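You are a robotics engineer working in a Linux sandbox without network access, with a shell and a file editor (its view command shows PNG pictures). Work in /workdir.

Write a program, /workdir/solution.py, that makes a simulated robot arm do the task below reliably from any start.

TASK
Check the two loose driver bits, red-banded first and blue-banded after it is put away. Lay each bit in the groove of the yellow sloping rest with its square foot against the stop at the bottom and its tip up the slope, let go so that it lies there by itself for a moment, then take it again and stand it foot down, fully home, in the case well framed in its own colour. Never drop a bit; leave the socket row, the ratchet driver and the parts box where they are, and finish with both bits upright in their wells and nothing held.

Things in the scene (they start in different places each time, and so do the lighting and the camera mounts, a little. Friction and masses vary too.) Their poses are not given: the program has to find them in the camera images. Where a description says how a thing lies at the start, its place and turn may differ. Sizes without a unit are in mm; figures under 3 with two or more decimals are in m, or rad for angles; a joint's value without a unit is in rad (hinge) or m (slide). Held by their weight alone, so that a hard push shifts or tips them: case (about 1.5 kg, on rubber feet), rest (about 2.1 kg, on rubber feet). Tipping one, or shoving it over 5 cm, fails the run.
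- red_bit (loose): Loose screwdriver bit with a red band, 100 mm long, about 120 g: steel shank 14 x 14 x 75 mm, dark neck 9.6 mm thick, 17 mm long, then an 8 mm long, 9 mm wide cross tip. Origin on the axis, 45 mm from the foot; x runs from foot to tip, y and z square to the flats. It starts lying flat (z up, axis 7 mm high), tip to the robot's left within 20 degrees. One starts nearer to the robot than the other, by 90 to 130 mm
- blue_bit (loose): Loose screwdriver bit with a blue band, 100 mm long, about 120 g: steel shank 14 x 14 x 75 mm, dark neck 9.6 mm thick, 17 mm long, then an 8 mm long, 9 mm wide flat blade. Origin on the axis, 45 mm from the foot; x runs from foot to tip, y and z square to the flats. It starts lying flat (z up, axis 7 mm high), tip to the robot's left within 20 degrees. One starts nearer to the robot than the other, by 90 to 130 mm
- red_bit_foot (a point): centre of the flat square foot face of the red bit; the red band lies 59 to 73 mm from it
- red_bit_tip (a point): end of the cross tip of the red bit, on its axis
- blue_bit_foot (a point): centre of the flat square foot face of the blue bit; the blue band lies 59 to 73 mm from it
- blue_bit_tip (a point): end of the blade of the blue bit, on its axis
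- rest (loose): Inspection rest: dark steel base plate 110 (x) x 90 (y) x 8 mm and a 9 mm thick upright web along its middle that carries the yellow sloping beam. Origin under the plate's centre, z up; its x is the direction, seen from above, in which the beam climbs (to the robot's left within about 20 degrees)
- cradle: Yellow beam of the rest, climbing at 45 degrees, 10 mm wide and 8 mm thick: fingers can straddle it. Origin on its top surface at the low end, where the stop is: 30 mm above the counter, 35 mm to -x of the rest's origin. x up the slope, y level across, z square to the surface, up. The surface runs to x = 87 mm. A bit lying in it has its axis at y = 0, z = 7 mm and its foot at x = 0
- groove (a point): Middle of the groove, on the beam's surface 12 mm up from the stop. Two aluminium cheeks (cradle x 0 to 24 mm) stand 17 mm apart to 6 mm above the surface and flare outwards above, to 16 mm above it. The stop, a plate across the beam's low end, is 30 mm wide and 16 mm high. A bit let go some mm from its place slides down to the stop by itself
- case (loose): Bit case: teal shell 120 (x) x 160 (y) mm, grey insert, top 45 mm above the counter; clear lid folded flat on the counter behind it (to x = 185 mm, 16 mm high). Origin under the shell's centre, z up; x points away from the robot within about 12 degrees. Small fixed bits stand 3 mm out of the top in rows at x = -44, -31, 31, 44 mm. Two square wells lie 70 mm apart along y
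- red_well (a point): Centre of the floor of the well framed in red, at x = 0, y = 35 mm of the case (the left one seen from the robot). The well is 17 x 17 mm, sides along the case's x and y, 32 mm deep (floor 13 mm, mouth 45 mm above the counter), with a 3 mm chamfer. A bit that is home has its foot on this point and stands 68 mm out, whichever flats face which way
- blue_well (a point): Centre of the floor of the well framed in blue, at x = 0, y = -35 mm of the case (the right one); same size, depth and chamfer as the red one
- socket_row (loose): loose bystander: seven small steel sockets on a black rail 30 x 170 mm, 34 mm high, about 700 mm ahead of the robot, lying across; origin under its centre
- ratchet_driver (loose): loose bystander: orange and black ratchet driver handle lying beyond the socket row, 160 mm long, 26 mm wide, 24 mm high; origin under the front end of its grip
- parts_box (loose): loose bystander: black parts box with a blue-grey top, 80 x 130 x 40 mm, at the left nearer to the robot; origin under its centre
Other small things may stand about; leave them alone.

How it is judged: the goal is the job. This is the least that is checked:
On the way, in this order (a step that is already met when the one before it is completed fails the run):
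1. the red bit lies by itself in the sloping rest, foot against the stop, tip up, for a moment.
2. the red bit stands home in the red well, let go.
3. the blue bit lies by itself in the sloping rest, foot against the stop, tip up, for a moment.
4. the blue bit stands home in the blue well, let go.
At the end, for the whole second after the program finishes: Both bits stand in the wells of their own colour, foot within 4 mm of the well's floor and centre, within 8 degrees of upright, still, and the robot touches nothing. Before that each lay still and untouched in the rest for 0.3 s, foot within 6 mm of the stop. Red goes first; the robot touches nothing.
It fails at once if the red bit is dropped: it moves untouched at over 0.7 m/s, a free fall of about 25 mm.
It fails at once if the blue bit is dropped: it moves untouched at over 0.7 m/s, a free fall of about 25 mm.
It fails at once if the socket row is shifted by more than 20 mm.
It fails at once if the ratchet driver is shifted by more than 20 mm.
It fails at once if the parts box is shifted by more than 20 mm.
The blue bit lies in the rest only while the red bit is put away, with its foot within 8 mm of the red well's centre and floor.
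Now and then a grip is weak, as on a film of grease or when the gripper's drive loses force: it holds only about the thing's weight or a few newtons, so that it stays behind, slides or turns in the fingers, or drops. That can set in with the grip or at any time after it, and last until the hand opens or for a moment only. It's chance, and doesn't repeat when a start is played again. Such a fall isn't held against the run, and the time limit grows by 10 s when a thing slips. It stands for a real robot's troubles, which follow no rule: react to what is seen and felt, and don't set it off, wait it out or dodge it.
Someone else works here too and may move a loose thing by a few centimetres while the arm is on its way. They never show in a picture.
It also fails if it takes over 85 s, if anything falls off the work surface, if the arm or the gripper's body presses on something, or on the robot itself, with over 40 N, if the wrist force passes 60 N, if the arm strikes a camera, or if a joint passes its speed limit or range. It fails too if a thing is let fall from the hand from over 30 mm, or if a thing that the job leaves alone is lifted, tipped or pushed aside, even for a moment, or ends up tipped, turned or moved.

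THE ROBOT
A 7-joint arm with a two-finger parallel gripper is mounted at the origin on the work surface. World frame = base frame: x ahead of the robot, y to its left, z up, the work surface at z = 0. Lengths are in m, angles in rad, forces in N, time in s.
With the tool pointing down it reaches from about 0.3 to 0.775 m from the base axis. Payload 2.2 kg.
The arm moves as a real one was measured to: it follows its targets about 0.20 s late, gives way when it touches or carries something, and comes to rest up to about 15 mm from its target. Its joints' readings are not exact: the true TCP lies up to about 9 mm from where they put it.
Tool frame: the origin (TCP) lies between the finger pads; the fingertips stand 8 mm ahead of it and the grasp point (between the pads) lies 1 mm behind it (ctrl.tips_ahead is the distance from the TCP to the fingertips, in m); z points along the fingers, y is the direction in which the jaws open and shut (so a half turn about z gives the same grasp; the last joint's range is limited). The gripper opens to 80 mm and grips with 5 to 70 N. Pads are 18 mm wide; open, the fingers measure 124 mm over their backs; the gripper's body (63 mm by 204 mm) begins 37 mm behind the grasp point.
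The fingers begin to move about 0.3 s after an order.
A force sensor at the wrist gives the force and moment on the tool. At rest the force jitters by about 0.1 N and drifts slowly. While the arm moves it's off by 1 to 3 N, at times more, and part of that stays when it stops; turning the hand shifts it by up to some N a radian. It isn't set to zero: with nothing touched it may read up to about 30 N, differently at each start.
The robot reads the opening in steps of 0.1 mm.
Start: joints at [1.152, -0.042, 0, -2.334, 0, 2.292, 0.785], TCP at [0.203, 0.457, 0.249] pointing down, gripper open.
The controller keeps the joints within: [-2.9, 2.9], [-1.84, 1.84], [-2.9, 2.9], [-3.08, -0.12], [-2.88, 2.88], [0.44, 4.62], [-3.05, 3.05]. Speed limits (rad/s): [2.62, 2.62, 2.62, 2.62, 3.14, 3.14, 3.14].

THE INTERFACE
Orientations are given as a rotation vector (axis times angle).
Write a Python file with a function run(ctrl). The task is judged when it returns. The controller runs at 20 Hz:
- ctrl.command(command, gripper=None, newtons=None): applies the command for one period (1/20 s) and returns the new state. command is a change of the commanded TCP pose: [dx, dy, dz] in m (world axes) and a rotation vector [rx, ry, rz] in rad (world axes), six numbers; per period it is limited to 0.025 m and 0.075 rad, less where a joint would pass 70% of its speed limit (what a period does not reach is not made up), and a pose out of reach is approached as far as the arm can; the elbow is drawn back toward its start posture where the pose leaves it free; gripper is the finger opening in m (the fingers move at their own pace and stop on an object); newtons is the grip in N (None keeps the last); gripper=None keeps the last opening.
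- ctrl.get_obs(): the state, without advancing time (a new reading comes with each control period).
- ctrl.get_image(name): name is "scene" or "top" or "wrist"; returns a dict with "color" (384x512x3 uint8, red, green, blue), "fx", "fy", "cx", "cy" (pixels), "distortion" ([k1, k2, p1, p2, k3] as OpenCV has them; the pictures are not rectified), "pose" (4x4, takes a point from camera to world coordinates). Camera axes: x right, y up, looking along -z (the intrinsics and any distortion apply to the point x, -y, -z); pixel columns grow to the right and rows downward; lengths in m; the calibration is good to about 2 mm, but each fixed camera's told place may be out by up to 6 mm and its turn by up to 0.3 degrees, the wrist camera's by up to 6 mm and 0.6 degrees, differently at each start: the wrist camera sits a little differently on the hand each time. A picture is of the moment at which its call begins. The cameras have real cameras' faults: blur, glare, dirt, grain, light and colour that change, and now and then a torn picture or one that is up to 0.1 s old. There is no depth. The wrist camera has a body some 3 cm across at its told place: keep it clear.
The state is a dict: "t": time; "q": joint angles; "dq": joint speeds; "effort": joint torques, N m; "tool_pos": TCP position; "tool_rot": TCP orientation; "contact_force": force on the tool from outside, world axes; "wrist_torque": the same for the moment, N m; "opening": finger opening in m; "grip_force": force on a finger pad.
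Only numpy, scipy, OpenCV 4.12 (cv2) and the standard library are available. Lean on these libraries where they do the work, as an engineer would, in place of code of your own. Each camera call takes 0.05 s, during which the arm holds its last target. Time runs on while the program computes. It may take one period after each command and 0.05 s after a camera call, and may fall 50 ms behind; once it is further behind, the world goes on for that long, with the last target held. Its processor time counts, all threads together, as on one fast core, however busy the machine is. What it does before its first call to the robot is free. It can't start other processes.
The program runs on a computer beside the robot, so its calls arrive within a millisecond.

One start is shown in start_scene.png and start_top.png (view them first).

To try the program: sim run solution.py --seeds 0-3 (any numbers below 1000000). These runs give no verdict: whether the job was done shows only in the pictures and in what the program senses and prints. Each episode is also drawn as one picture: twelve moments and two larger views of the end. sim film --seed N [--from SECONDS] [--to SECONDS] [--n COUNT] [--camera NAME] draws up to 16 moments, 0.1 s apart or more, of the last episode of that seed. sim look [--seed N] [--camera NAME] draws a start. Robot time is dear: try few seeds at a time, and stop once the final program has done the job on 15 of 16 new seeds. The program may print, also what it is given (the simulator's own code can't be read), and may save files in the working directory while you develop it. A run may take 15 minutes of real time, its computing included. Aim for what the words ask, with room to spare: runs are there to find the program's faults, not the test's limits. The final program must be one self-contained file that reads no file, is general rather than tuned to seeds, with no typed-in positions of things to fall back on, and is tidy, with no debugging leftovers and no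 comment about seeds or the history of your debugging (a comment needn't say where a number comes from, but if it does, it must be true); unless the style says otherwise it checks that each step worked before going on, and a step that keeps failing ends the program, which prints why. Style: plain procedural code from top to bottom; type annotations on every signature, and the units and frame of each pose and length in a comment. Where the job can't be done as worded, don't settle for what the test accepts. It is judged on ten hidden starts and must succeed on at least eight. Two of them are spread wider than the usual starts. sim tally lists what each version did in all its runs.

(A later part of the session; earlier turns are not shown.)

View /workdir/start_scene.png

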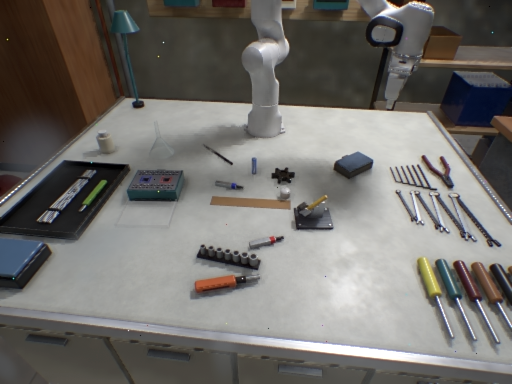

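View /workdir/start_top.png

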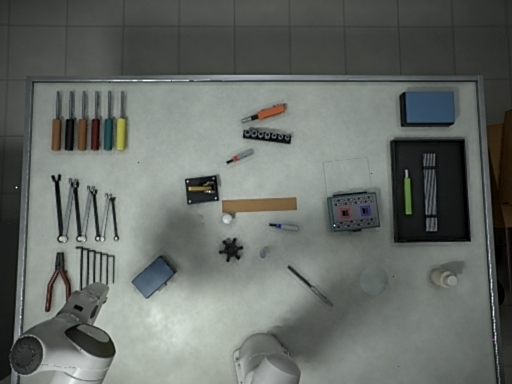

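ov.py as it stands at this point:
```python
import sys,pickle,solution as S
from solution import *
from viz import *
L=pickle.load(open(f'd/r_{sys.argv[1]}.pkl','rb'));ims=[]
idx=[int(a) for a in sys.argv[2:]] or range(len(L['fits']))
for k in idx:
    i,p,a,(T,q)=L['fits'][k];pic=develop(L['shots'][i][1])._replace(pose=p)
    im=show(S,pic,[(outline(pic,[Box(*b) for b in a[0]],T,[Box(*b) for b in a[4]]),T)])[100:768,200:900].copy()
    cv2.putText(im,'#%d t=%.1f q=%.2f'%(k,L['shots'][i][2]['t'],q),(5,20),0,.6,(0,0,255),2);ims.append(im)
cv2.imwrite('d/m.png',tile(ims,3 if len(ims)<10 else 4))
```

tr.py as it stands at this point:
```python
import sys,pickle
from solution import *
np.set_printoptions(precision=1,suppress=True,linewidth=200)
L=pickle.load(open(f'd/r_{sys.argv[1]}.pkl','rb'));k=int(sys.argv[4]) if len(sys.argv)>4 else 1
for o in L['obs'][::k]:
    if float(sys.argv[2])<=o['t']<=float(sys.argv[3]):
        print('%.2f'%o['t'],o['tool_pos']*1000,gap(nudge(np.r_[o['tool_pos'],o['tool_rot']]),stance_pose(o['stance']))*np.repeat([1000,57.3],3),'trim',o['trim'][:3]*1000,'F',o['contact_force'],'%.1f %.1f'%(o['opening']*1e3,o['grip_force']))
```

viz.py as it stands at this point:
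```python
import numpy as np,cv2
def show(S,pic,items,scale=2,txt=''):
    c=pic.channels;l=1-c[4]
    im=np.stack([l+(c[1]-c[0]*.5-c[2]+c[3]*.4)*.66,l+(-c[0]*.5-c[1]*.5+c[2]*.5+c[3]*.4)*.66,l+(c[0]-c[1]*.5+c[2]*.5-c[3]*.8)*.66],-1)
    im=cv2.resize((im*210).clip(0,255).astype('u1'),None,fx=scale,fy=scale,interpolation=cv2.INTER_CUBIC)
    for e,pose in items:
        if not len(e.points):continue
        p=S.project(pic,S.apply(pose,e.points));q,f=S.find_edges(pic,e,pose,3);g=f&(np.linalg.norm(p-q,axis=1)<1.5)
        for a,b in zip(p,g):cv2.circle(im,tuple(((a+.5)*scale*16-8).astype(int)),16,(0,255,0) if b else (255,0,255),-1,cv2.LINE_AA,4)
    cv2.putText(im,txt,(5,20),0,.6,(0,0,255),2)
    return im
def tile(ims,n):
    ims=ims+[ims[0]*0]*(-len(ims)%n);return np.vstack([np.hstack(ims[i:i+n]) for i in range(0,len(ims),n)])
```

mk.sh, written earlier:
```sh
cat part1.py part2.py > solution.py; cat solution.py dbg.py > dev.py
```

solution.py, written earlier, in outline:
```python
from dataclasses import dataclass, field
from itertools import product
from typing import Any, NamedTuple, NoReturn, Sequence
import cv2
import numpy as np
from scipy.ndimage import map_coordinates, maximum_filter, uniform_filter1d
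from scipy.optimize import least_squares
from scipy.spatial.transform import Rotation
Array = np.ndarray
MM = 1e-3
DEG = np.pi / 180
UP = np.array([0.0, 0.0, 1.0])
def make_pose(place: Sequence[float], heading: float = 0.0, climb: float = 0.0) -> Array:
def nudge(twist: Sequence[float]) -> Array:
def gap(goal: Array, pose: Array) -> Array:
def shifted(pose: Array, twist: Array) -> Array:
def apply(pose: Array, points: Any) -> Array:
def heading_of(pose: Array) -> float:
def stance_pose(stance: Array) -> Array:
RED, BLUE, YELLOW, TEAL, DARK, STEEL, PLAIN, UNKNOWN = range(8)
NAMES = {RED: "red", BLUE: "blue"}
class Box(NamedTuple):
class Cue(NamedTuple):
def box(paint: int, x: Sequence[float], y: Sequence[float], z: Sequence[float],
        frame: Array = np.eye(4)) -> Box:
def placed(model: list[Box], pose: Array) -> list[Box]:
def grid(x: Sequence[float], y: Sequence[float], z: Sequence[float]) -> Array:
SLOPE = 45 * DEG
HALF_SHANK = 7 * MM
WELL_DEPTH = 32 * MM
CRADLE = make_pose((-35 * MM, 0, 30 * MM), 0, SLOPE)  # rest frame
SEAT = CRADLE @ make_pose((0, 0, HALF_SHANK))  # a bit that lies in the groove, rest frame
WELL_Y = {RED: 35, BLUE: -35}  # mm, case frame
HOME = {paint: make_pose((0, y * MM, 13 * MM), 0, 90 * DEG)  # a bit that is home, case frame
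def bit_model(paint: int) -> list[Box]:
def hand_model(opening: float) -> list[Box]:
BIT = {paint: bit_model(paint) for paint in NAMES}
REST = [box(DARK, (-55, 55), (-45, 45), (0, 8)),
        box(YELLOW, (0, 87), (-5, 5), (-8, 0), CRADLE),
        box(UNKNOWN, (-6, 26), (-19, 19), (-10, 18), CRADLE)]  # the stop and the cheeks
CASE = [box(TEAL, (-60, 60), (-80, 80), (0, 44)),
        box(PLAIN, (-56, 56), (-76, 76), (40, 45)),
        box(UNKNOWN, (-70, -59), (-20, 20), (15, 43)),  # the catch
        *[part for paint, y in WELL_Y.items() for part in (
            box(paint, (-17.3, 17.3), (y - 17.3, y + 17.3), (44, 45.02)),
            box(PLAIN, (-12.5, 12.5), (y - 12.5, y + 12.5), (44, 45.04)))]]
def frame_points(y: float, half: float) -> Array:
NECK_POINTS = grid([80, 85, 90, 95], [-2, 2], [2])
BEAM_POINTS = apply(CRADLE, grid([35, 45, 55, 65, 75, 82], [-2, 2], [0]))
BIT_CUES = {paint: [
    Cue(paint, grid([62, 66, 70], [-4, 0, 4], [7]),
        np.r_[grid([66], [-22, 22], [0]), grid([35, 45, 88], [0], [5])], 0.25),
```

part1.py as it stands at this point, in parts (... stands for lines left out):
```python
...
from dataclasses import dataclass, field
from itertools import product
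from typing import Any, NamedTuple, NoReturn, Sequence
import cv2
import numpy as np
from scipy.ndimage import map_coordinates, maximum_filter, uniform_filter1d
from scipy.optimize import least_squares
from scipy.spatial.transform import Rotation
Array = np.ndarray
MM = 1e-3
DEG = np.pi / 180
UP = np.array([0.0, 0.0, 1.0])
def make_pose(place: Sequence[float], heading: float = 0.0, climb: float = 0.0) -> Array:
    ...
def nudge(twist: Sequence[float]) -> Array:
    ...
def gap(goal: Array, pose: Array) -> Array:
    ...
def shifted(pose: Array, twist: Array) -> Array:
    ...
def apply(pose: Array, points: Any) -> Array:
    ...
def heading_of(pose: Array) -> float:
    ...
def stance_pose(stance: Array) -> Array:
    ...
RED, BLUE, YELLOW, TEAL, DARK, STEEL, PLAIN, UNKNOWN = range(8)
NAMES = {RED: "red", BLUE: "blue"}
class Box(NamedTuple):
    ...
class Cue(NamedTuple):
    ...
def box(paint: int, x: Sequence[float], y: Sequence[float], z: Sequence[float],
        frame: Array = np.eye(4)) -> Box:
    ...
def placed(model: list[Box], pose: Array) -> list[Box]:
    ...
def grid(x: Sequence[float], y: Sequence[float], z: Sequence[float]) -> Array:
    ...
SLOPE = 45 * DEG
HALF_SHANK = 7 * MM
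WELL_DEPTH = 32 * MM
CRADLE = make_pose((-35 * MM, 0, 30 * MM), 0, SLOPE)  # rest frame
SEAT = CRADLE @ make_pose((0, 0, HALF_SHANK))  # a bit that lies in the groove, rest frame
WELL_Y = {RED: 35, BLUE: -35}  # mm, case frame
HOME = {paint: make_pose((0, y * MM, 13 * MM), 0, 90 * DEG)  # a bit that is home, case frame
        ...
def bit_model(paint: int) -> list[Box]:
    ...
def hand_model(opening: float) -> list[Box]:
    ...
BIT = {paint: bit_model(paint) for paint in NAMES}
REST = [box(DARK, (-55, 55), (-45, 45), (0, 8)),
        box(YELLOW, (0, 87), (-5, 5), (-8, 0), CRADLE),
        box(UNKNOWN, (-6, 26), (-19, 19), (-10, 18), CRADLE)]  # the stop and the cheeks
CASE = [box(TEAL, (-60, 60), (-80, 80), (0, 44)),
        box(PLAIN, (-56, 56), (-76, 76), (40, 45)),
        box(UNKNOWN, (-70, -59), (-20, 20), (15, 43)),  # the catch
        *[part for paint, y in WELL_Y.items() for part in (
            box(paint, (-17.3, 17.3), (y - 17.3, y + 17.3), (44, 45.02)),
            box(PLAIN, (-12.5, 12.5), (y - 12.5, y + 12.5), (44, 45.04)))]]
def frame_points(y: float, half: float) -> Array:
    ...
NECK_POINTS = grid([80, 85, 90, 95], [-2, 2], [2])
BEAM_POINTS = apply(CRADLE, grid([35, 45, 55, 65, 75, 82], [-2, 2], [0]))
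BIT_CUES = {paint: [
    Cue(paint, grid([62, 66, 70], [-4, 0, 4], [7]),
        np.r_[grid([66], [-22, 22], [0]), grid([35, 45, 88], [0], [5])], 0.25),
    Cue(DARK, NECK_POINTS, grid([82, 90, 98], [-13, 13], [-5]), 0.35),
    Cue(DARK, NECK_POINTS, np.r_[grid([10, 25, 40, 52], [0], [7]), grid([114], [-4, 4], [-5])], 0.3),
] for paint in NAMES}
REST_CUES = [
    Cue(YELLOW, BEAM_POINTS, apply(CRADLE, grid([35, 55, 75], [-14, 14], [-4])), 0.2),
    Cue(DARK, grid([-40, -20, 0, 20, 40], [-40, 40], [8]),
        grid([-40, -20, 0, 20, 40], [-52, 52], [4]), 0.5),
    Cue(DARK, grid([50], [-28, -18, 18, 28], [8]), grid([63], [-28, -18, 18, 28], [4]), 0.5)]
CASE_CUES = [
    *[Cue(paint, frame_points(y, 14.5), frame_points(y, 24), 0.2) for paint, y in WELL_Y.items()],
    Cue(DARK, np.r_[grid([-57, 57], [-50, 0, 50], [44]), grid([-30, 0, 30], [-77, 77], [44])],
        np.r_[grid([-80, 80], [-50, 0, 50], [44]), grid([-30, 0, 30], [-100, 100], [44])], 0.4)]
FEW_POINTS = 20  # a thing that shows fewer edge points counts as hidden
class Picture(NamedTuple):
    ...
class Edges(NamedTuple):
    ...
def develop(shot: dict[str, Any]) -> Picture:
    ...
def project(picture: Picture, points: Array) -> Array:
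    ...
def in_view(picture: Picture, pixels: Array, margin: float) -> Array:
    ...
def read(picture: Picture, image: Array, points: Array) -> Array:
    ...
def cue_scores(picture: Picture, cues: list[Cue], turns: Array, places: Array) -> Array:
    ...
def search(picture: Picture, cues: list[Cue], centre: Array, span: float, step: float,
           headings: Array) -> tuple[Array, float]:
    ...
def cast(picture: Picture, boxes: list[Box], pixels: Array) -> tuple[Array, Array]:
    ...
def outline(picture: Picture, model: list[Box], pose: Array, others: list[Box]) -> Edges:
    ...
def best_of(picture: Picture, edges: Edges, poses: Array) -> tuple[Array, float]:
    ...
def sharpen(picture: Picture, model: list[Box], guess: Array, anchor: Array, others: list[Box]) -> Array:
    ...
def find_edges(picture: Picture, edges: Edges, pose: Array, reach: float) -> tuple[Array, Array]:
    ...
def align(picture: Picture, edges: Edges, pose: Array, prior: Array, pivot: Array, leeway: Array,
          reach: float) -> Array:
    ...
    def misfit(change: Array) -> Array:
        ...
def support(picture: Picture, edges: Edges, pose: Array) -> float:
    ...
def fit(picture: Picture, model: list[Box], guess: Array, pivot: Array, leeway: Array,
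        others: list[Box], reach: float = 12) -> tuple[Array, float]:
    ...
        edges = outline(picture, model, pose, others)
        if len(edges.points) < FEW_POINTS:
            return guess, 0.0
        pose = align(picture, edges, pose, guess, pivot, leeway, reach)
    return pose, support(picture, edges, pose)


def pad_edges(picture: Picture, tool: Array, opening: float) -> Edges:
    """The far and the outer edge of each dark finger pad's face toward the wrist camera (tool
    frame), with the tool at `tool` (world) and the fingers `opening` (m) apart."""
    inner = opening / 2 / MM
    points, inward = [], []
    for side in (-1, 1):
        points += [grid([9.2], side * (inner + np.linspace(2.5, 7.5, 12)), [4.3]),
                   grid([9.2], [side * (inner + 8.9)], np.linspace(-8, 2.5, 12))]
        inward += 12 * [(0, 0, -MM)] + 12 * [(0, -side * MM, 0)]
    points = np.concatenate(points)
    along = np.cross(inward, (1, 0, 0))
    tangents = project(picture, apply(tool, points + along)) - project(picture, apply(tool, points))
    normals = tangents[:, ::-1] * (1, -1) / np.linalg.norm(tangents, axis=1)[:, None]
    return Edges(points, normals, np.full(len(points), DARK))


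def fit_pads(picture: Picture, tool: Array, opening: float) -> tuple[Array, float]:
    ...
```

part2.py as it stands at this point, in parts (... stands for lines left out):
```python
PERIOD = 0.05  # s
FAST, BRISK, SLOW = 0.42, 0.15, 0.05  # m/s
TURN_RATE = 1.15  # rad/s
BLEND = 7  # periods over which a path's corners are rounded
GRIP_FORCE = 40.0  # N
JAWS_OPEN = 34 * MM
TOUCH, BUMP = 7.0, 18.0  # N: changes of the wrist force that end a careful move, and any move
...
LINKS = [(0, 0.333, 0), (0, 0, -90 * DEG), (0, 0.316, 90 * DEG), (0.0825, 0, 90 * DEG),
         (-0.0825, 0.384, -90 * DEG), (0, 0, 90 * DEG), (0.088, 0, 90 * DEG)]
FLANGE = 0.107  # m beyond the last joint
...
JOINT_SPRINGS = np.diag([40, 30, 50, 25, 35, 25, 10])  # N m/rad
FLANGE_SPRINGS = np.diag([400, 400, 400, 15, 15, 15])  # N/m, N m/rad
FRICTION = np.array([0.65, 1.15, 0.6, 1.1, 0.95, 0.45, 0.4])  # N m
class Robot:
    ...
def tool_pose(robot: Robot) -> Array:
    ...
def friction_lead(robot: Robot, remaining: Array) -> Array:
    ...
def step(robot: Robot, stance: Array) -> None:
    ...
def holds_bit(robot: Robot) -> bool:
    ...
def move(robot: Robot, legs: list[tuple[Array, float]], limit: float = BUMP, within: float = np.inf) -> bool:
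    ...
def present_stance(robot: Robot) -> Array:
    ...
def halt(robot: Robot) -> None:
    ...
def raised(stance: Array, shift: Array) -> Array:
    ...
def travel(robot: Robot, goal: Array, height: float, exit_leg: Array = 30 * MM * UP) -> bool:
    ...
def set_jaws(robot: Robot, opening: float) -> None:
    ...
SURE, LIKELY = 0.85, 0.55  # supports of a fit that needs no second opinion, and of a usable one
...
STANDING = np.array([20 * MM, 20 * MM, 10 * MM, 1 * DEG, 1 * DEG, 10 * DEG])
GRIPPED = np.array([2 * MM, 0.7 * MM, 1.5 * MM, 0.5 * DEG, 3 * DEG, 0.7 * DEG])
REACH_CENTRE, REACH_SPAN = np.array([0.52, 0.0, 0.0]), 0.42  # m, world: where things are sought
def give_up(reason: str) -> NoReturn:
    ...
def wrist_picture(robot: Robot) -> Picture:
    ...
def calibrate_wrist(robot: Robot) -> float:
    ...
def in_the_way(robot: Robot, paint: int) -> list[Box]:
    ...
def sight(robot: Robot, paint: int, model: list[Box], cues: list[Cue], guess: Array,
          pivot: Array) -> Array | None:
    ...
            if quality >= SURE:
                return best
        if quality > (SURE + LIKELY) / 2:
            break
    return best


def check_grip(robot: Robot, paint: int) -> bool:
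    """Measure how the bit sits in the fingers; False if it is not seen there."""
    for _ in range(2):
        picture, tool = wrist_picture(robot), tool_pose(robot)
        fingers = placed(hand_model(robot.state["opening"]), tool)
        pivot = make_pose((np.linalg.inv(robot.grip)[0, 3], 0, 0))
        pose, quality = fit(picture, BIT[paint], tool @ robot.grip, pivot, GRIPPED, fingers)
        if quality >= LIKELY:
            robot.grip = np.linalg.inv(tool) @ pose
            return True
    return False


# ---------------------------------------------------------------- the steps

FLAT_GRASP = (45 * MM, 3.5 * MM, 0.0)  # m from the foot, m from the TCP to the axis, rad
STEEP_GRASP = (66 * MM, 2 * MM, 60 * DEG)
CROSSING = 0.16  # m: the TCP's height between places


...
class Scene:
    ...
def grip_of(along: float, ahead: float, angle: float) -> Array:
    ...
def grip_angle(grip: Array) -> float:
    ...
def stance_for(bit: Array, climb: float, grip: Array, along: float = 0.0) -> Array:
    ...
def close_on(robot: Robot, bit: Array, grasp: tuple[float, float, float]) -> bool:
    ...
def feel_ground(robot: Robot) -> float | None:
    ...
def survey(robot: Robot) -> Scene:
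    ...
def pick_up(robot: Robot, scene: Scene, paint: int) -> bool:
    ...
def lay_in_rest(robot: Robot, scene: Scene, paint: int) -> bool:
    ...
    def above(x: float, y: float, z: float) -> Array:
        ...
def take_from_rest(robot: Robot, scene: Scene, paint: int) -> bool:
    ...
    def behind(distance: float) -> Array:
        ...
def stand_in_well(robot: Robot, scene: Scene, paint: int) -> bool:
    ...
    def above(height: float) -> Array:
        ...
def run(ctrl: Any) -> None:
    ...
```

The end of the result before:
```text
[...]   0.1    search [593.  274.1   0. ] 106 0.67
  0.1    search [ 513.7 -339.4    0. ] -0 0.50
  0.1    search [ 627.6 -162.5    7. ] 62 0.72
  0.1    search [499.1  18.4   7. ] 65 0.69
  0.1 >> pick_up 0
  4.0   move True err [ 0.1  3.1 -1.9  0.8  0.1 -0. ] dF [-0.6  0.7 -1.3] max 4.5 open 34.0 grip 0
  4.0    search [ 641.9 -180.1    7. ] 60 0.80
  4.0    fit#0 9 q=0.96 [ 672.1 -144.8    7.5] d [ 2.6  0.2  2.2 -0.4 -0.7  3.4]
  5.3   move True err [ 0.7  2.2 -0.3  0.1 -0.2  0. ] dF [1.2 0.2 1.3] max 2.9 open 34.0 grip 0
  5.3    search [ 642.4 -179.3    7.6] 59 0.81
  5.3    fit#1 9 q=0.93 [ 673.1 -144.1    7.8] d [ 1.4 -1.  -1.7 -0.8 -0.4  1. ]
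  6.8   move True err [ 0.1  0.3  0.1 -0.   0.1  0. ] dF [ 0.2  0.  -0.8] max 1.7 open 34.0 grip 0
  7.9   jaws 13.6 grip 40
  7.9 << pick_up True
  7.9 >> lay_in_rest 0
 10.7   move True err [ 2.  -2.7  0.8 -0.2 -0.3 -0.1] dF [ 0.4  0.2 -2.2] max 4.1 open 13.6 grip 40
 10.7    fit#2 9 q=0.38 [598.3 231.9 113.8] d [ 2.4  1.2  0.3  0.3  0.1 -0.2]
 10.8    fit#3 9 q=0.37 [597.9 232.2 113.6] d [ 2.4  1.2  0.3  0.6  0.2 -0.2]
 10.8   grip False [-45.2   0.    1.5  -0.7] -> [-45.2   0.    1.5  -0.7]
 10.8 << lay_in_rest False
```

```bash
cd /workdir; python3 ov.py 18260306; python3 tr.py 18260306 6.6 8.2; python3 -c "
import pickle,cv2,solution as S,numpy as np
from solution import *
from viz import *
L=pickle.load(open('d/r_18260306.pkl','rb'));ims=[]
for n,im,o in L['shots']:
  if n=='wrist':
    p=develop(im);T=nudge(np.r_[o['tool_pos'],o['tool_rot']]);s,q=fit_pads(p,T,o['opening']);print(gap(np.linalg.inv(T)@s,np.eye(4))*1000,q)
    ims.append(show(S,p,[(pad_edges(p,T,o['opening']),s)])[400:])
cv2.imwrite('d/w.png',tile(ims[:4],2))"
```

View /workdir/d/m.png

View /workdir/d/w.png

```text
6.60 [ 673.4 -143.2   14.4] [0.2 0.9 0.1 0.2 0.1 0.1] trim [ 0.1 -0.9  2.8] F [ 1.9 -9.  -4.4] 34.0 0.0
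6.65 [ 673.3 -143.6   14.4] [0.2 0.5 0.1 0.  0.1 0.2] trim [ 0.1 -0.9  2.9] F [ 1.8 -9.3 -4.4] 34.0 0.0
6.70 [ 673.3 -143.8   14.4] [ 0.1  0.3  0.1 -0.   0.1  0.1] trim [ 0.  -0.9  2.9] F [ 1.5 -9.4 -4. ] 34.0 0.0
6.75 [ 673.3 -143.8   14.4] [ 0.1  0.3  0.1 -0.1  0.1  0. ] trim [ 0. -1.  3.] F [ 1.9 -9.1 -4.1] 34.0 0.0
6.80 [ 673.2 -143.8   14.4] [ 0.1  0.3  0.1 -0.   0.1  0. ] trim [ 0. -1.  3.] F [ 1.5 -9.  -4.7] 34.0 0.0
6.85 [ 673.3 -143.6   14.4] [ 0.1  0.5  0.9  0.   0.1 -0. ] trim [ 0. -1.  3.] F [ 1.8 -8.8 -4.3] 34.0 0.0
6.90 [ 673.3 -143.4   14.3] [ 0.2  0.7  1.6  0.1  0.1 -0. ] trim [ 0. -1.  3.] F [ 1.7 -9.  -4.6] 34.0 0.0
6.95 [ 673.3 -143.2   14.3] [ 0.2  0.8  2.4  0.2  0.1 -0.1] trim [ 0.  -1.1  3. ] F [ 1.7 -8.7 -4.1] 34.0 0.0
7.00 [ 673.3 -143.4   14.3] [ 0.1  0.7  3.2  0.3  0.1 -0.1] trim [ 0.  -1.1  3. ] F [ 1.8 -8.9 -4.3] 34.0 0.0
7.05 [ 673.2 -143.8   14.3] [ 0.1  0.3  4.   0.2  0.1 -0.1] trim [-0.  -1.1  3. ] F [ 2.2 -9.4 -4.5] 34.0 0.0
7.10 [ 673.2 -144.1   14.2] [ 0.1 -0.   4.7  0.1  0.1  0.1] trim [-0.  -1.1  2.9] F [ 1.6 -9.3 -4.1] 34.0 0.0
7.15 [ 673.2 -144.3   13.8] [ 0.  -0.2  5.1  0.   0.1  0.2] trim [-0.  -1.1  2.8] F [ 1.4 -8.1 -3.1] 34.0 0.6
7.20 [ 673.3 -144.3   13.8] [ 0.1 -0.2  5.9 -0.   0.1  0.2] trim [-0.  -1.1  2.7] F [ 1.4 -9.  -3.1] 34.0 0.5
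7.25 [ 673.3 -144.2   13.7] [ 0.2 -0.1  6.6 -0.   0.   0.1] trim [-0.  -1.1  2.5] F [ 0.3 -9.1 -1.6] 34.0 1.3
7.30 [ 673.4 -144.2   13.7] [ 0.2 -0.1 -2.  -0.   0.   0. ] trim [-0.  -1.1  2.4] F [-0.4 -9.5 -0.7] 34.0 1.9
7.35 [ 673.4 -144.1   13.7] [ 0.2 -0.1 -2.  -0.   0.  -0. ] trim [-0.  -1.1  2.3] F [-0.4 -9.3 -0.3] 34.0 2.0
7.40 [ 673.5 -144.2   13.9] [ 0.3 -0.1 -1.8  0.  -0.  -0. ] trim [-0.  -1.1  2.2] F [ 1.7 -9.5 -4.1] 34.0 0.0
7.45 [ 673.6 -144.1   14.1] [ 0.5  0.  -1.6  0.1 -0.  -0.1] trim [-0.1 -1.1  2.2] F [ 1.6 -9.2 -4.1] 34.0 0.0
7.50 [ 673.7 -144.    14.3] [ 0.6  0.1 -1.4  0.1 -0.  -0.1] trim [-0.1 -1.1  2.2] F [ 1.4 -9.2 -3.9] 34.0 0.0
7.55 [ 673.8 -144.    14.5] [ 0.7  0.1 -1.2  0.1 -0.1 -0. ] trim [-0.1 -1.1  2.2] F [ 1.3 -9.3 -4.3] 34.0 0.0
7.60 [ 673.9 -144.    14.7] [ 0.7  0.  -1.1  0.  -0.1  0. ] trim [-0.1 -1.1  2.2] F [ 1.5 -9.1 -4.3] 31.9 0.0
7.65 [ 673.9 -144.1   14.8] [ 0.7 -0.  -1.  -0.  -0.1  0.1] trim [-0.2 -1.1  2.2] F [ 1.5 -9.3 -4.2] 27.8 0.0
7.70 [ 673.9 -144.2   14.8] [ 0.7 -0.1 -0.9 -0.  -0.1  0.1] trim [-0.2 -1.1  2.2] F [ 0.2 -9.2 -3.9] 23.2 0.5
7.75 [ 673.8 -144.1   14.8] [ 0.6 -0.1 -0.9 -0.  -0.   0.1] trim [-0.3 -1.1  2.3] F [ 0.7 -9.4 -3.4] 18.2 0.4
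7.80 [ 673.7 -144.1   14.8] [ 0.6  0.  -0.9 -0.  -0.   0.1] trim [-0.3 -1.1  2.3] F [ 2.  -9.7 -1.9] 13.8 40.3
7.85 [ 673.7 -144.    14.8] [ 0.6  0.1 -0.9  0.  -0.   0.1] trim [-0.3 -1.1  2.3] F [ 1.8 -9.1 -4.6] 13.6 39.9
7.90 [ 673.7 -144.    14.8] [ 0.6  0.1 -0.9  0.  -0.1  0.1] trim [-0.3 -1.1  2.4] F [ 1.9 -9.3 -4.3] 13.6 39.9
7.95 [ 673.7 -144.    14.8] [ 0.5  0.  -2.   0.1 -0.1  0. ] trim [-0.4 -1.1  2.4] F [ 2.1 -9.3 -4.2] 13.6 39.9
8.00 [ 673.7 -144.    14.8] [ 0.6  0.  -4.1  0.1 -0.1  0. ] trim [-0.4 -1.1  2.4] F [ 2.1 -9.1 -4.4] 13.6 39.9
8.05 [ 673.7 -144.1   14.9] [ 0.6  0.  -7.3  0.1 -0.1  0. ] trim [-0.4 -1.1  2.5] F [ 1.8 -8.9 -5.5] 13.6 39.9
8.10 [ 673.6 -144.1   15. ] [  0.4  -0.1 -11.4   0.   -0.    0. ] trim [-0.5 -1.1  2.6] F [ 1.5 -9.2 -5.7] 13.6 39.9
8.15 [ 673.4 -144.2   15.5] [  0.4  -0.9 -18.   -0.1  -0.   -0.1] trim [-0.5 -1.1  2.7] F [ 1.9 -9.4 -6. ] 13.6 39.9
8.20 [ 673.3 -144.3   16.8] [  0.6  -2.4 -26.7  -0.4   0.   -0.2] trim [-0.5 -1.1  2.9] F [ 1.7 -8.4 -7. ] 13.6 39.9
[ 1.30474725 -7.23422301 -4.44976497  0.46913116 -0.33313076 -0.25561495] 1.0
[-0.26086953 -4.61286716 -0.64687089 -3.49253959 -0.21014078  4.18111305] 1.0
[-1.59709357 -3.98601718 -0.95830498  0.1862309  -0.07189779 -0.64164966] 1.0
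[-1.63819335 -3.73291913 -2.73614834  1.50733088  0.1230172  -2.60984778] 0.9375
[-1.61739438 -3.74046354 -2.96096571  0.77374234  0.17432244 -1.92049892] 0.8541666666666667
```

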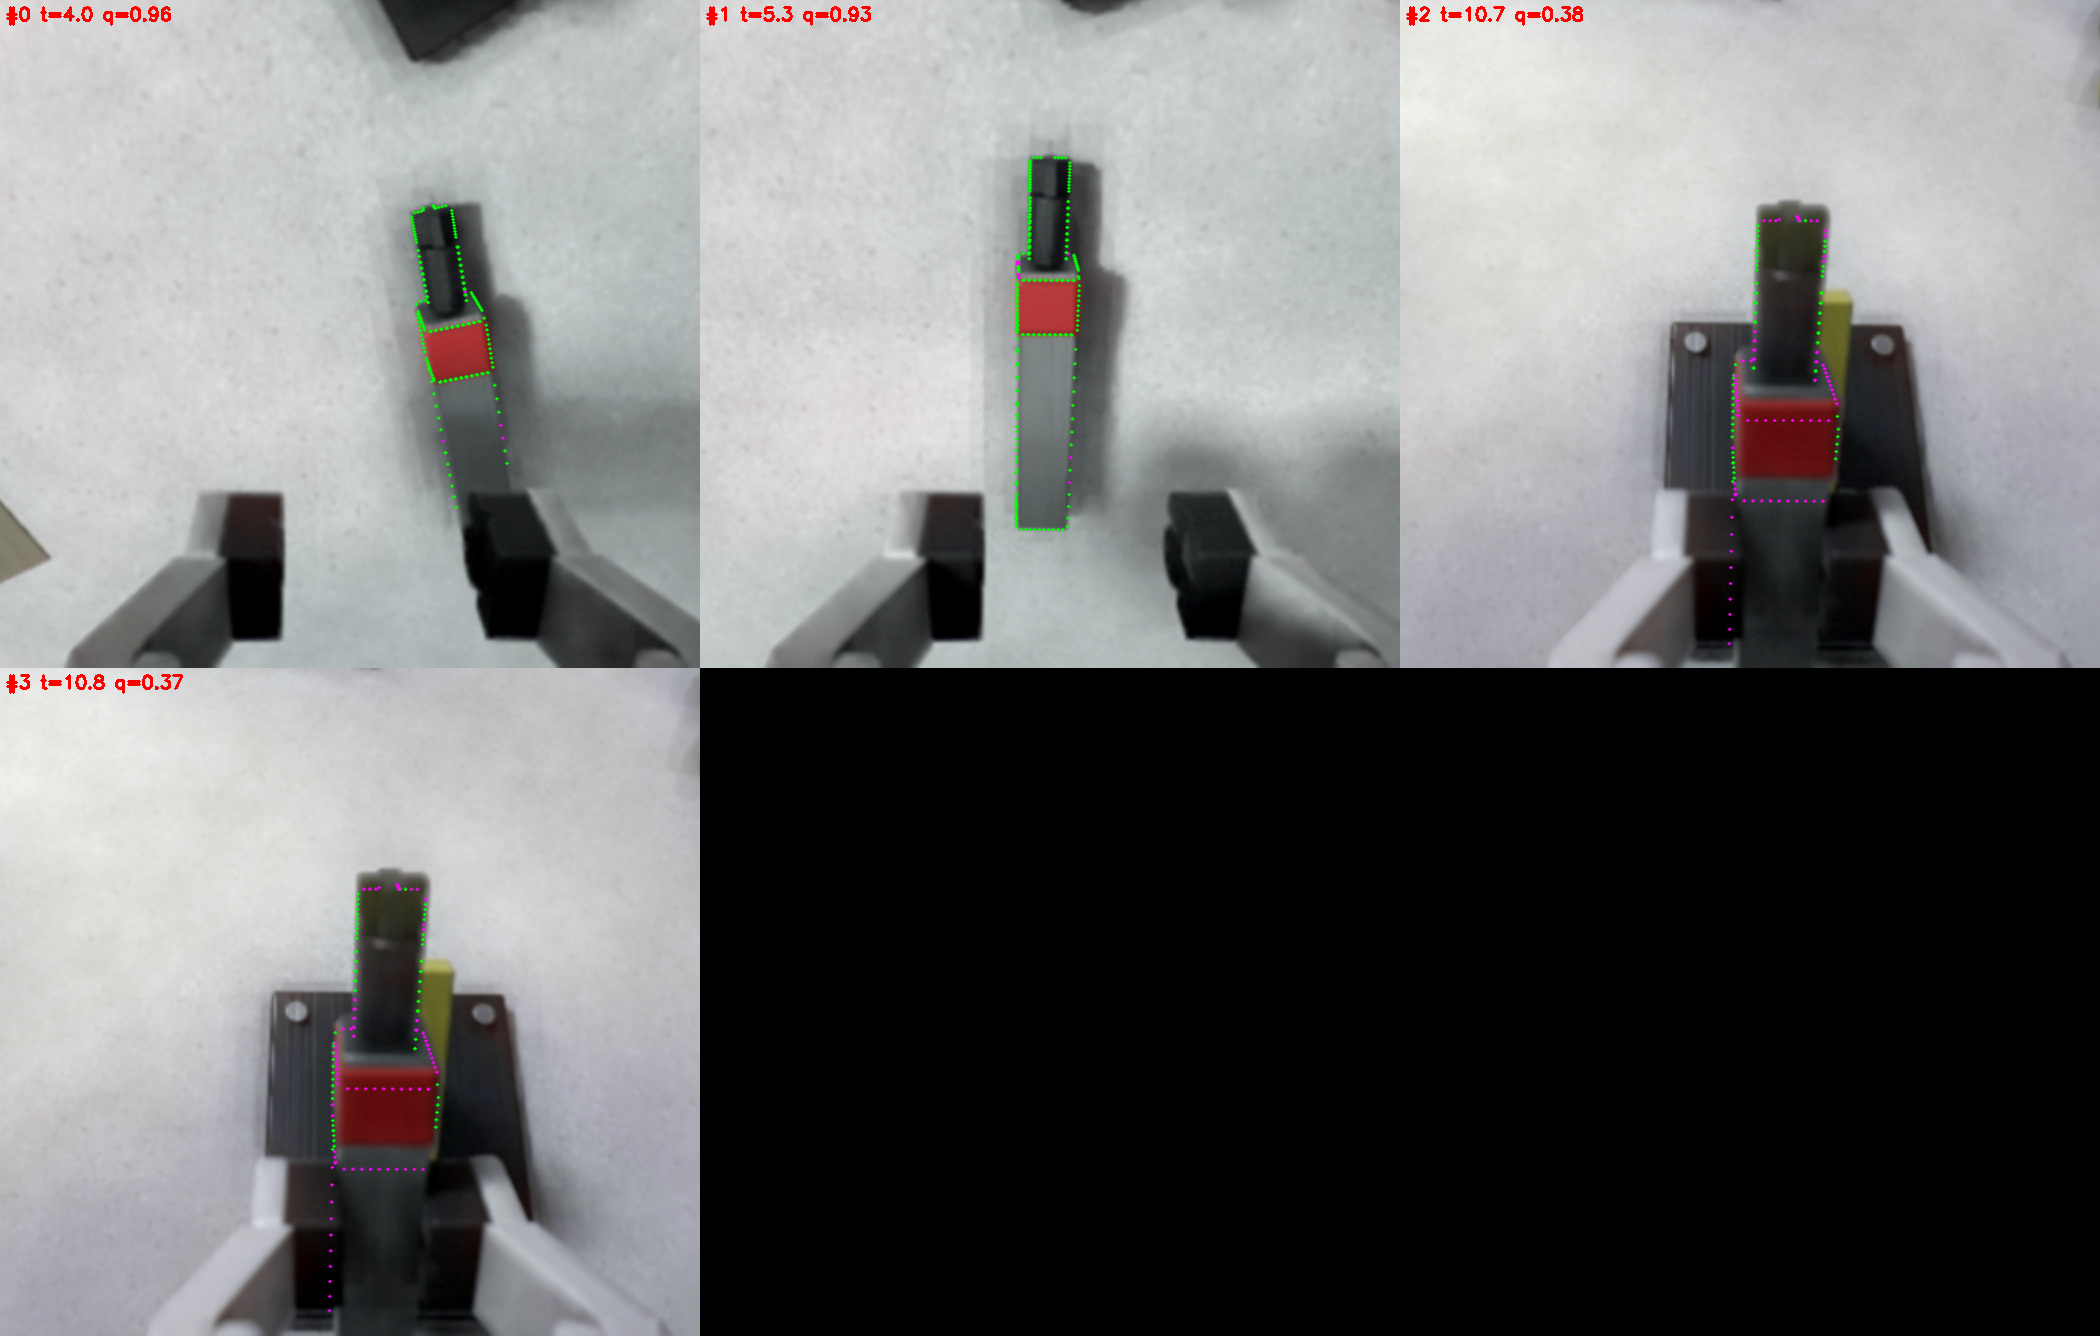

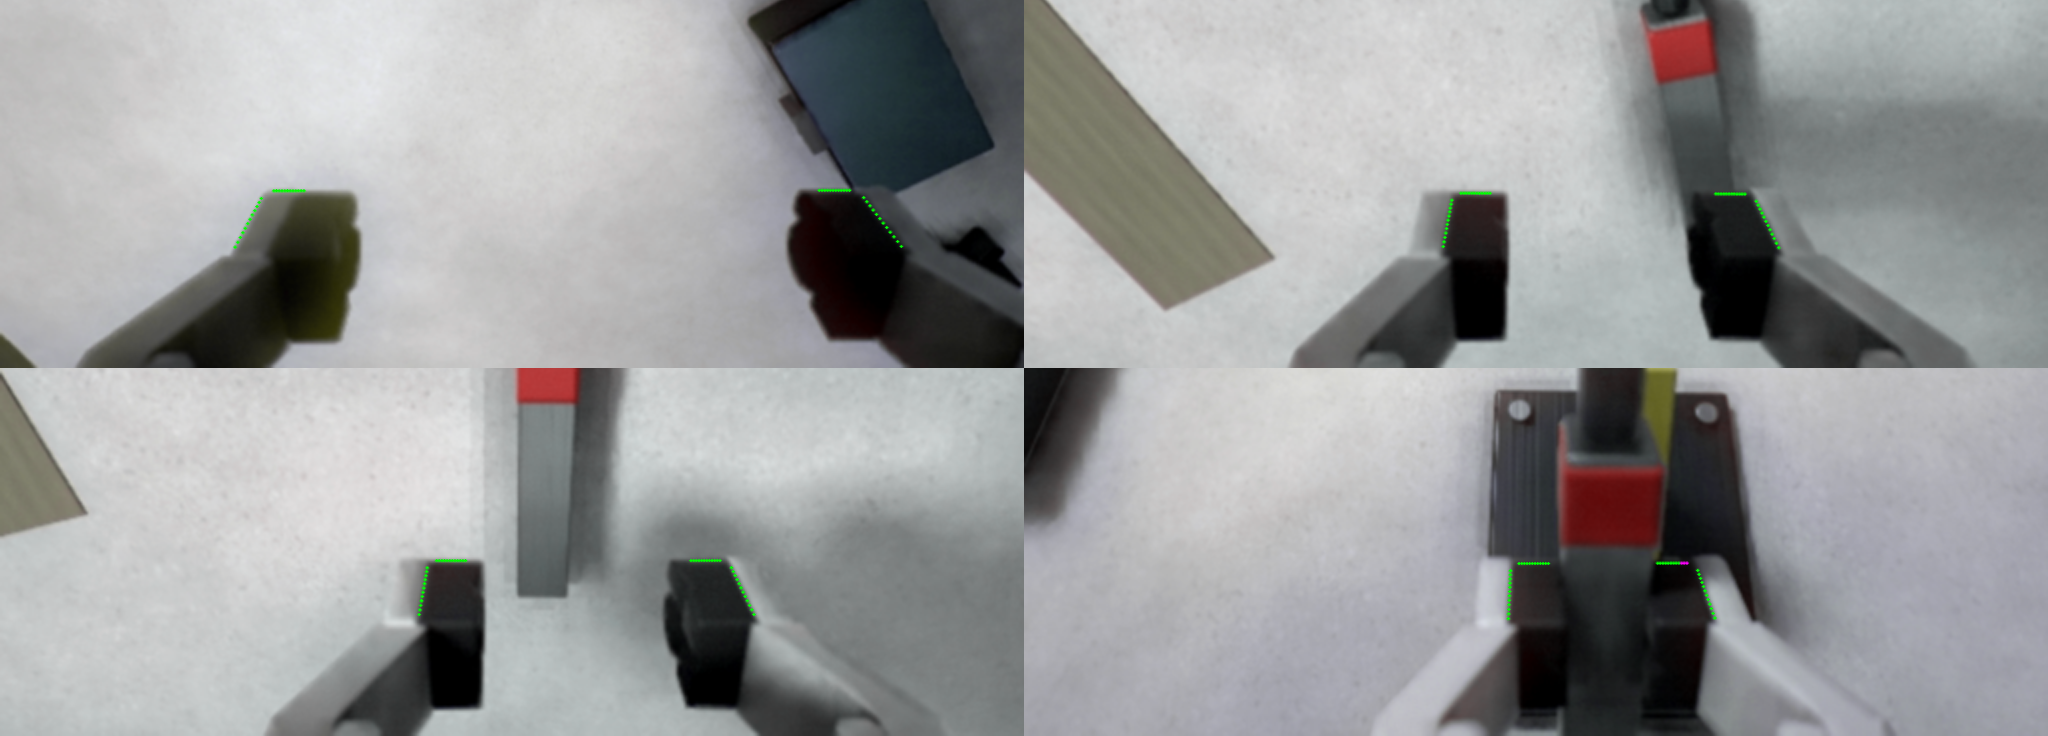

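```bash
cd /workdir; cat > an6.py <<'E'
import pickle,glob
from solution import *
l,s=pickle.load(open('d/p1.pkl','rb'));tl=lambda o:nudge(np.r_[o['tool_pos'],o['tool_rot']])
im,o=s[0];p=develop(im);seen,q=fit_pads(p,tl(o),.08);C=np.linalg.inv(seen)@p.pose;print(C)
rows=[]
for i,side in ((0,-1),(0,1),(8,1),(6,1),(4,1)):
    im,o=s[i];p=develop(im)._replace(pose=C)
    x,z=np.meshgrid(np.arange(15,-15,-.08),np.arange(15,-20,-.08));P=np.stack([x,x*0+side*((o['opening']*1e3-.45)/2+.8),z],-1)/1000
    r=cv2.remap(1-p.channels[4],project(p,P).astype('f4'),None,cv2.INTER_CUBIC);r=cv2.cvtColor((r.clip(0,1)**.6*255).astype('u1'),cv2.COLOR_GRAY2BGR)
    for k in range(0,7):r[int(k*62.5),::4]=(0,255,0);r[::4,min(int(k*62.5),374)]=(0,255,0)
    rows.append(r)
cv2.imwrite('d/m.png',np.hstack(rows))
print(pickle.load(open('d/r_18260306.pkl','rb'))['shots'][0][2]['opening'],[pickle.load(open(f,'rb'))[0][0][3]['opening'] for f in glob.glob('d/c_*')])
E
python3 an6.py
```

View /workdir/d/m.png

```text
[[-2.48152769e-03 -9.30058699e-01 -3.67402584e-01  8.31483673e-02]
 [ 9.99996657e-01 -2.57518746e-03 -2.35283859e-04 -1.81258499e-02]
 [-7.27302727e-04 -3.67401939e-01  9.30061980e-01 -8.26638197e-02]
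 [ 0.00000000e+00  0.00000000e+00  0.00000000e+00  1.00000000e+00]]
0.08046 [0.08046, 0.08046]
```

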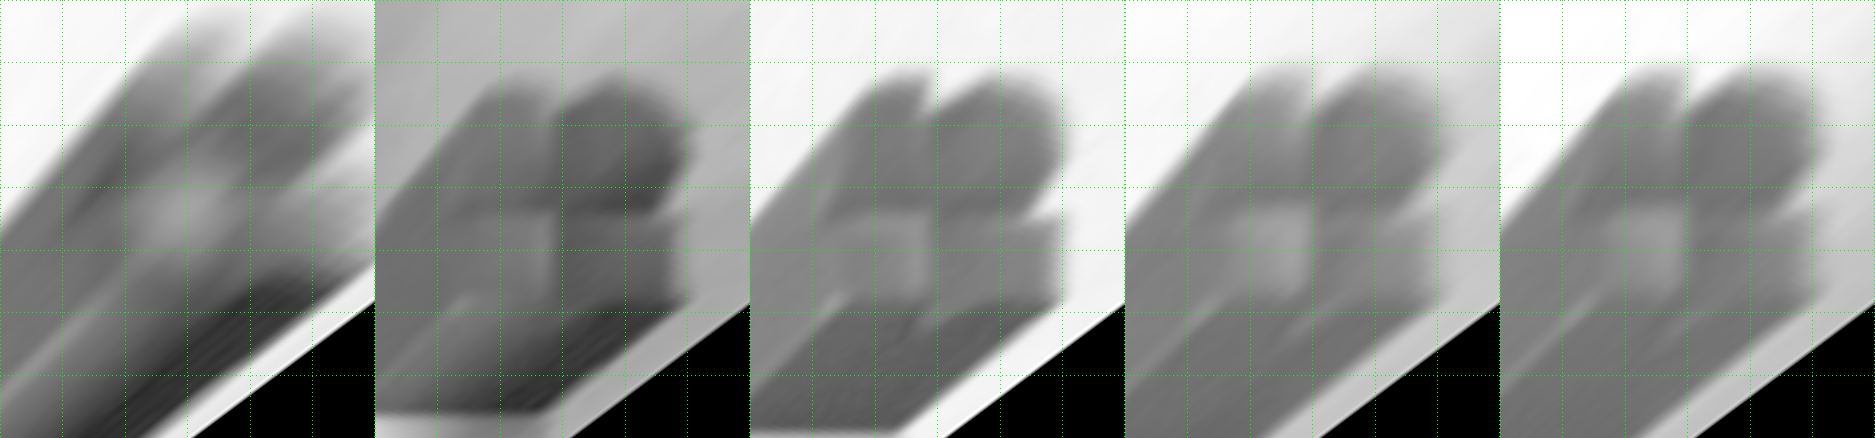

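```bash
cd /workdir; python3 - <<'E'
s=open('part1.py').read()
a=s.index("def pad_edges(")
s=s[:a]+'''# Edges of a finger's dark pad as the wrist camera sees them: two ends (mm; tool x, distance out
# from the pad's gripping face, tool z). The first two are sharp enough to measure by; the others
# tell the pad from the finger round it.
PAD_LINES = np.array([[(9.2, 2.5, 4.3), (9.2, 7.5, 4.3)], [(9.2, 8.9, 2.5), (9.2, 8.9, -8)],
                      [(-9.5, 7, -9.3), (-9.5, 2, -9.3)], [(-9.5, 0.6, -8.5), (-9.5, 0.6, -3)]])


def pad_edges(picture: Picture, tool: Array, opening: float, lines: Array) -> Edges:
    """Points (tool frame) on `lines` of both pads, with the tool at `tool` (world) and the
    fingers `opening` (m) apart."""
    points, normals = [], []
    for side, (start, end) in product((-1, 1), lines):
        line = (np.linspace(start, end, 12) * MM + (0, opening / 2, 0)) * (1, side, 1)
        across, down = np.diff(project(picture, apply(tool, line[[0, -1]])), axis=0)[0]
        points.append(line)
        normals += 12 * [side * np.array([-down, across]) / np.hypot(across, down)]
    return Edges(np.concatenate(points), np.array(normals), np.full(len(normals), DARK))


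def fit_pads(picture: Picture, tool: Array, opening: float) -> tuple[Array, float]:
    """Pose (world) at which the tool seems to be in a wrist picture, going by its finger pads,
    and the pose's support; `tool` (world) and `opening` (m) are what the robot reads."""
    every, sharp = (pad_edges(picture, tool, opening, lines) for lines in (PAD_LINES, PAD_LINES[:2]))
    shifts = grid(*3 * [np.arange(-9, 9.1, 1.5)])
    poses = np.repeat([tool], len(shifts), axis=0)
    poses[:, :3, 3] += shifts
    pose, _ = best_of(picture, every, poses)
    leeway = np.array([8 * MM] * 3 + [0.3 * DEG] * 3)
    for edges, reach in ((every, 5), (sharp, 3), (sharp, 2)):
        pose = align(picture, edges, pose, tool, np.eye(4), leeway, reach)
    return pose, support(picture, sharp, pose)
'''
open('part1.py','w').write(s)
s=open('part2.py').read()
a=s.index("def check_grip(");b=s.index("# ---------------------------------------------------------------- the steps")
s=s[:a]+'''def slipped(grip: Array, angles: Array, slides: Array) -> Array:
    """Poses (tool frame) of a bit held at `grip` after it has turned about the jaws' axis by each
    of the angles (rad) and slid along itself by each of the slides (m)."""
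    poses = np.repeat([nudge([0, 0, 0, 0, angle, 0]) @ grip for angle in angles], len(slides), axis=0)
    poses[:, :3, 3] += poses[:, :3, 0] * np.tile(slides, len(angles))[:, None]
    return poses


def check_grip(robot: Robot, paint: int) -> bool:
    """Measure how the bit sits in the fingers; False if it is not seen there."""
    for turns in ([0], np.arange(-90, 91, 12) * DEG):
        picture, tool = wrist_picture(robot), tool_pose(robot)
        fingers = placed(hand_model(robot.state["opening"]), tool)
        slides = np.arange(-6, 6.1, 1) * MM if len(turns) == 1 else np.arange(-36, 36.1, 1.5) * MM
        options = []
        for grip in slipped(robot.grip, turns, [0]):
            edges = outline(picture, BIT[paint], tool @ grip, fingers)
            if len(edges.points) >= FEW_POINTS:
                options.append(best_of(picture, edges, tool @ slipped(grip, np.arange(-6, 6.1, 1.5) * DEG, slides)))
        starts = [tool @ robot.grip] + [pose for pose, _ in sorted(options, key=lambda option: -option[1])[:3]]
        fits = [fit(picture, BIT[paint], start, make_pose(((np.linalg.inv(start) @ tool)[0, 3], 0, 0)),
                    GRIPPED, fingers, 8) for start in starts]
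        pose, quality = max(fits, key=lambda result: result[1])
        if quality >= LIKELY:
            robot.grip = np.linalg.inv(tool) @ (fits[0][0] if fits[0][1] > quality - 0.05 else pose)
            return True
    return False


'''+s[b:]
open('part2.py','w').write(s)
E
sh mk.sh; cat > an7.py <<'E'
import pickle,glob,solution as S
from solution import *
from viz import *
np.set_printoptions(precision=1,suppress=True,linewidth=200)
ims=[]
for f in sorted(glob.glob('d/r_*.pkl')):
  L=pickle.load(open(f,'rb'));print(f,end=' ')
  for n,im,o in [x for x in L['shots'] if x[0]=='wrist' and x[2]['opening']>.03][:3]:
    p=develop(im);T=nudge(np.r_[o['tool_pos'],o['tool_rot']]);s,q=fit_pads(p,T,o['opening']);print(gap(np.linalg.inv(T)@s,np.eye(4))[:3]*1000,'%.2f'%q,end=' ')
    if o['opening']>.07:ims.append(show(S,p,[(pad_edges(p,T,o['opening'],PAD_LINES),s)])[540:,180:])
  print()
cv2.imwrite('d/w.png',tile(ims[-16:],2))
E
python3 an7.py;  sim run dev.py --seeds 1; cat $(ls -t d/r_*.txt|head -1)
```

```text
d/r_17982284.pkl [-3.   2.2 -0.9] 1.00 [-3.4  2.  -1.9] 1.00 
d/r_18260306.pkl [-2.6 -4.   0.1] 1.00 [-0.3 -4.6 -0.6] 1.00 [-1.6 -4.  -1. ] 1.00 
seed 1: ran (23.61 s, 1.46 s of it while the program computed)
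  peaks (forces smoothed over 0.04 s; joint_speed as a share of its limit): {'wrist_N': 22.33, 'joint_speed': 0.38}
  printed:
    failed g
    LOG 18409264 15.1 move False err [ 1.1 -4.3 5.2 -0.1 0.1 -0.2] dF [-0.8 -3. 3.8] max 7.5 open 13.8 grip 40 | 22.3 move False err [ 86.8 570.4 -60.3 -40.2 32.8 99.1] dF [ -3. -10.9 5. ] max 24.2 open 9.4 grip 40 | 22.3 << stand_in_well False
seed 1 drawn, picture: /workdir/pics/film_8_1.png
1 run
  0.1   calib 1.0 [ 4.1 -2.3 -1.1  0.   0.   0.1]
  0.1    search [593.  274.1   0. ] 106 0.67
  0.1    search [ 513.8 -339.     0. ] -1 0.50
  0.1    search [ 627.6 -162.5    7. ] 62 0.72
  0.1    search [498.2  19.3   7. ] 65 0.69
  0.1 >> pick_up 0
  4.1   move True err [ 0.1  3.1 -1.9  0.8  0.1 -0. ] dF [-0.3  0.8 -0.9] max 4.0 open 34.0 grip 0
  4.2    search [ 640.6 -176.8    7. ] 59 0.79
  4.2    fit#0 9 q=0.96 [ 671.1 -139.8   12.3] d [ 1.9  0.4  3.6 -0.3 -0.6  2.4]
  5.5   move True err [ 0.5  2.2 -0.3  0.2 -0.2 -0. ] dF [0.1 0.8 0.5] max 1.4 open 34.0 grip 0
  5.6    search [ 643.3 -175.7   12.5] 61 0.81
  5.6    fit#1 9 q=0.95 [ 671.1 -139.5   12.8] d [ 0.3 -1.1 -1.5 -0.7 -0.4  0.5]
  7.1   move True err [-0.1  0.4 -0.3 -0.   0.2 -0. ] dF [-0.4 -0.3  0.1] max 1.9 open 34.0 grip 0
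  8.5   jaws 13.8 grip 40
  8.5 << pick_up True
  8.5 >> lay_in_rest 0
 11.3   move True err [ 1.9 -2.7  0.7 -0.2 -0.3 -0.1] dF [ 0.5  0.2 -1.5] max 4.1 open 13.8 grip 40
 11.3    fit#2 9 q=0.75 [595.7 231.7 114.3] d [-0.1  1.2  1.   1.9  0.4 -0. ]
 11.3    fit#3 9 q=0.74 [596.  230.6 113. ] d [ 0.3  0.  -0.3 -0.4 -0.4 -0. ]
 11.3   grip True [-45.    0.    1.1  -0.6] -> [-43.5   0.3   2.8   1.3]
 11.5    search [608.6 264.7   0. ] 106 0.65
 11.5    fit#4 3 q=0.99 [606.3 258.9  45.5] d [-2.5 -6.5 11.2 -1.3 -1.4 -4.4]
 12.6   move True err [-0.   0.8  0.6 -0.  -0.2  0.1] dF [-0.1  0.8  0.6] max 1.4 open 13.8 grip 40
 12.6    search [608.4 271.6   5.5] 125 0.33
 12.6    fit#5 3 q=0.84 [606.9 261.2  45.9] d [ 1.3 -7.8 -1.5  0.1 -0.  -5.4]
 12.6    fit#6 3 q=0.94 [608.  257.1  45.8] d [ 0.7 -0.9  0.3  0.  -0.1  0.2]
 15.1   move False err [ 1.1 -4.3  5.2 -0.1  0.1 -0.2] dF [-0.8 -3.   3.8] max 7.5 open 13.8 grip 40
 15.8   jaws 33.9 grip 0
 15.8 << lay_in_rest True
 15.8 >> take_from_rest 0
 17.8   move True err [ 1.1  0.1 -1.7  0.4 -0.1 -0.4] dF [0.1 0.9 0.9] max 3.6 open 34.0 grip 0
 17.8    search [608.4 272.8   5.8] 106 0.74
 17.8    fit#7 12 q=0.63 [609.5 266.3  62.5] d [-1.5  0.5  4.3 -0.1 -1.  -0.5]
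 17.8    fit#8 12 q=0.32 [609.6 265.5  64.6] d [ 1.6  8.4 -1.2  1.2 -0.7  0.4]
 18.1    search [608.4 272.8   5.8] 106 0.74
 18.1    fit#9 12 q=0.63 [609.5 266.2  62.4] d [-1.5  0.4  4.1 -0.  -1.1 -0.5]
 18.1    fit#10 12 q=0.38 [609.6 265.9  63.5] d [ 1.6  8.8 -2.3  0.6 -0.8  0.4]
 18.3    search [608.4 272.8   5.8] 106 0.74
 18.3    fit#11 12 q=0.62 [609.6 266.3  62.4] d [-1.5  0.5  4.2 -0.1 -1.  -0.5]
 18.3    fit#12 12 q=0.41 [609.5 266.   63.1] d [ 1.5  9.  -2.7  0.4 -1.   0.4]
 20.7   move True err [-0.9  0.1 -0.9 -0.1  0.1 -0.1] dF [-0.1 -0.8 -0.1] max 1.5 open 34.0 grip 0
 21.4   jaws 8.2 grip 40
 21.4 << take_from_rest True
 21.4 >> stand_in_well 0
 22.3   move False err [ 86.8 570.4 -60.3 -40.2  32.8  99.1] dF [ -3.  -10.9   5. ] max 24.2 open 9.4 grip 40
 22.3 << stand_in_well False
```

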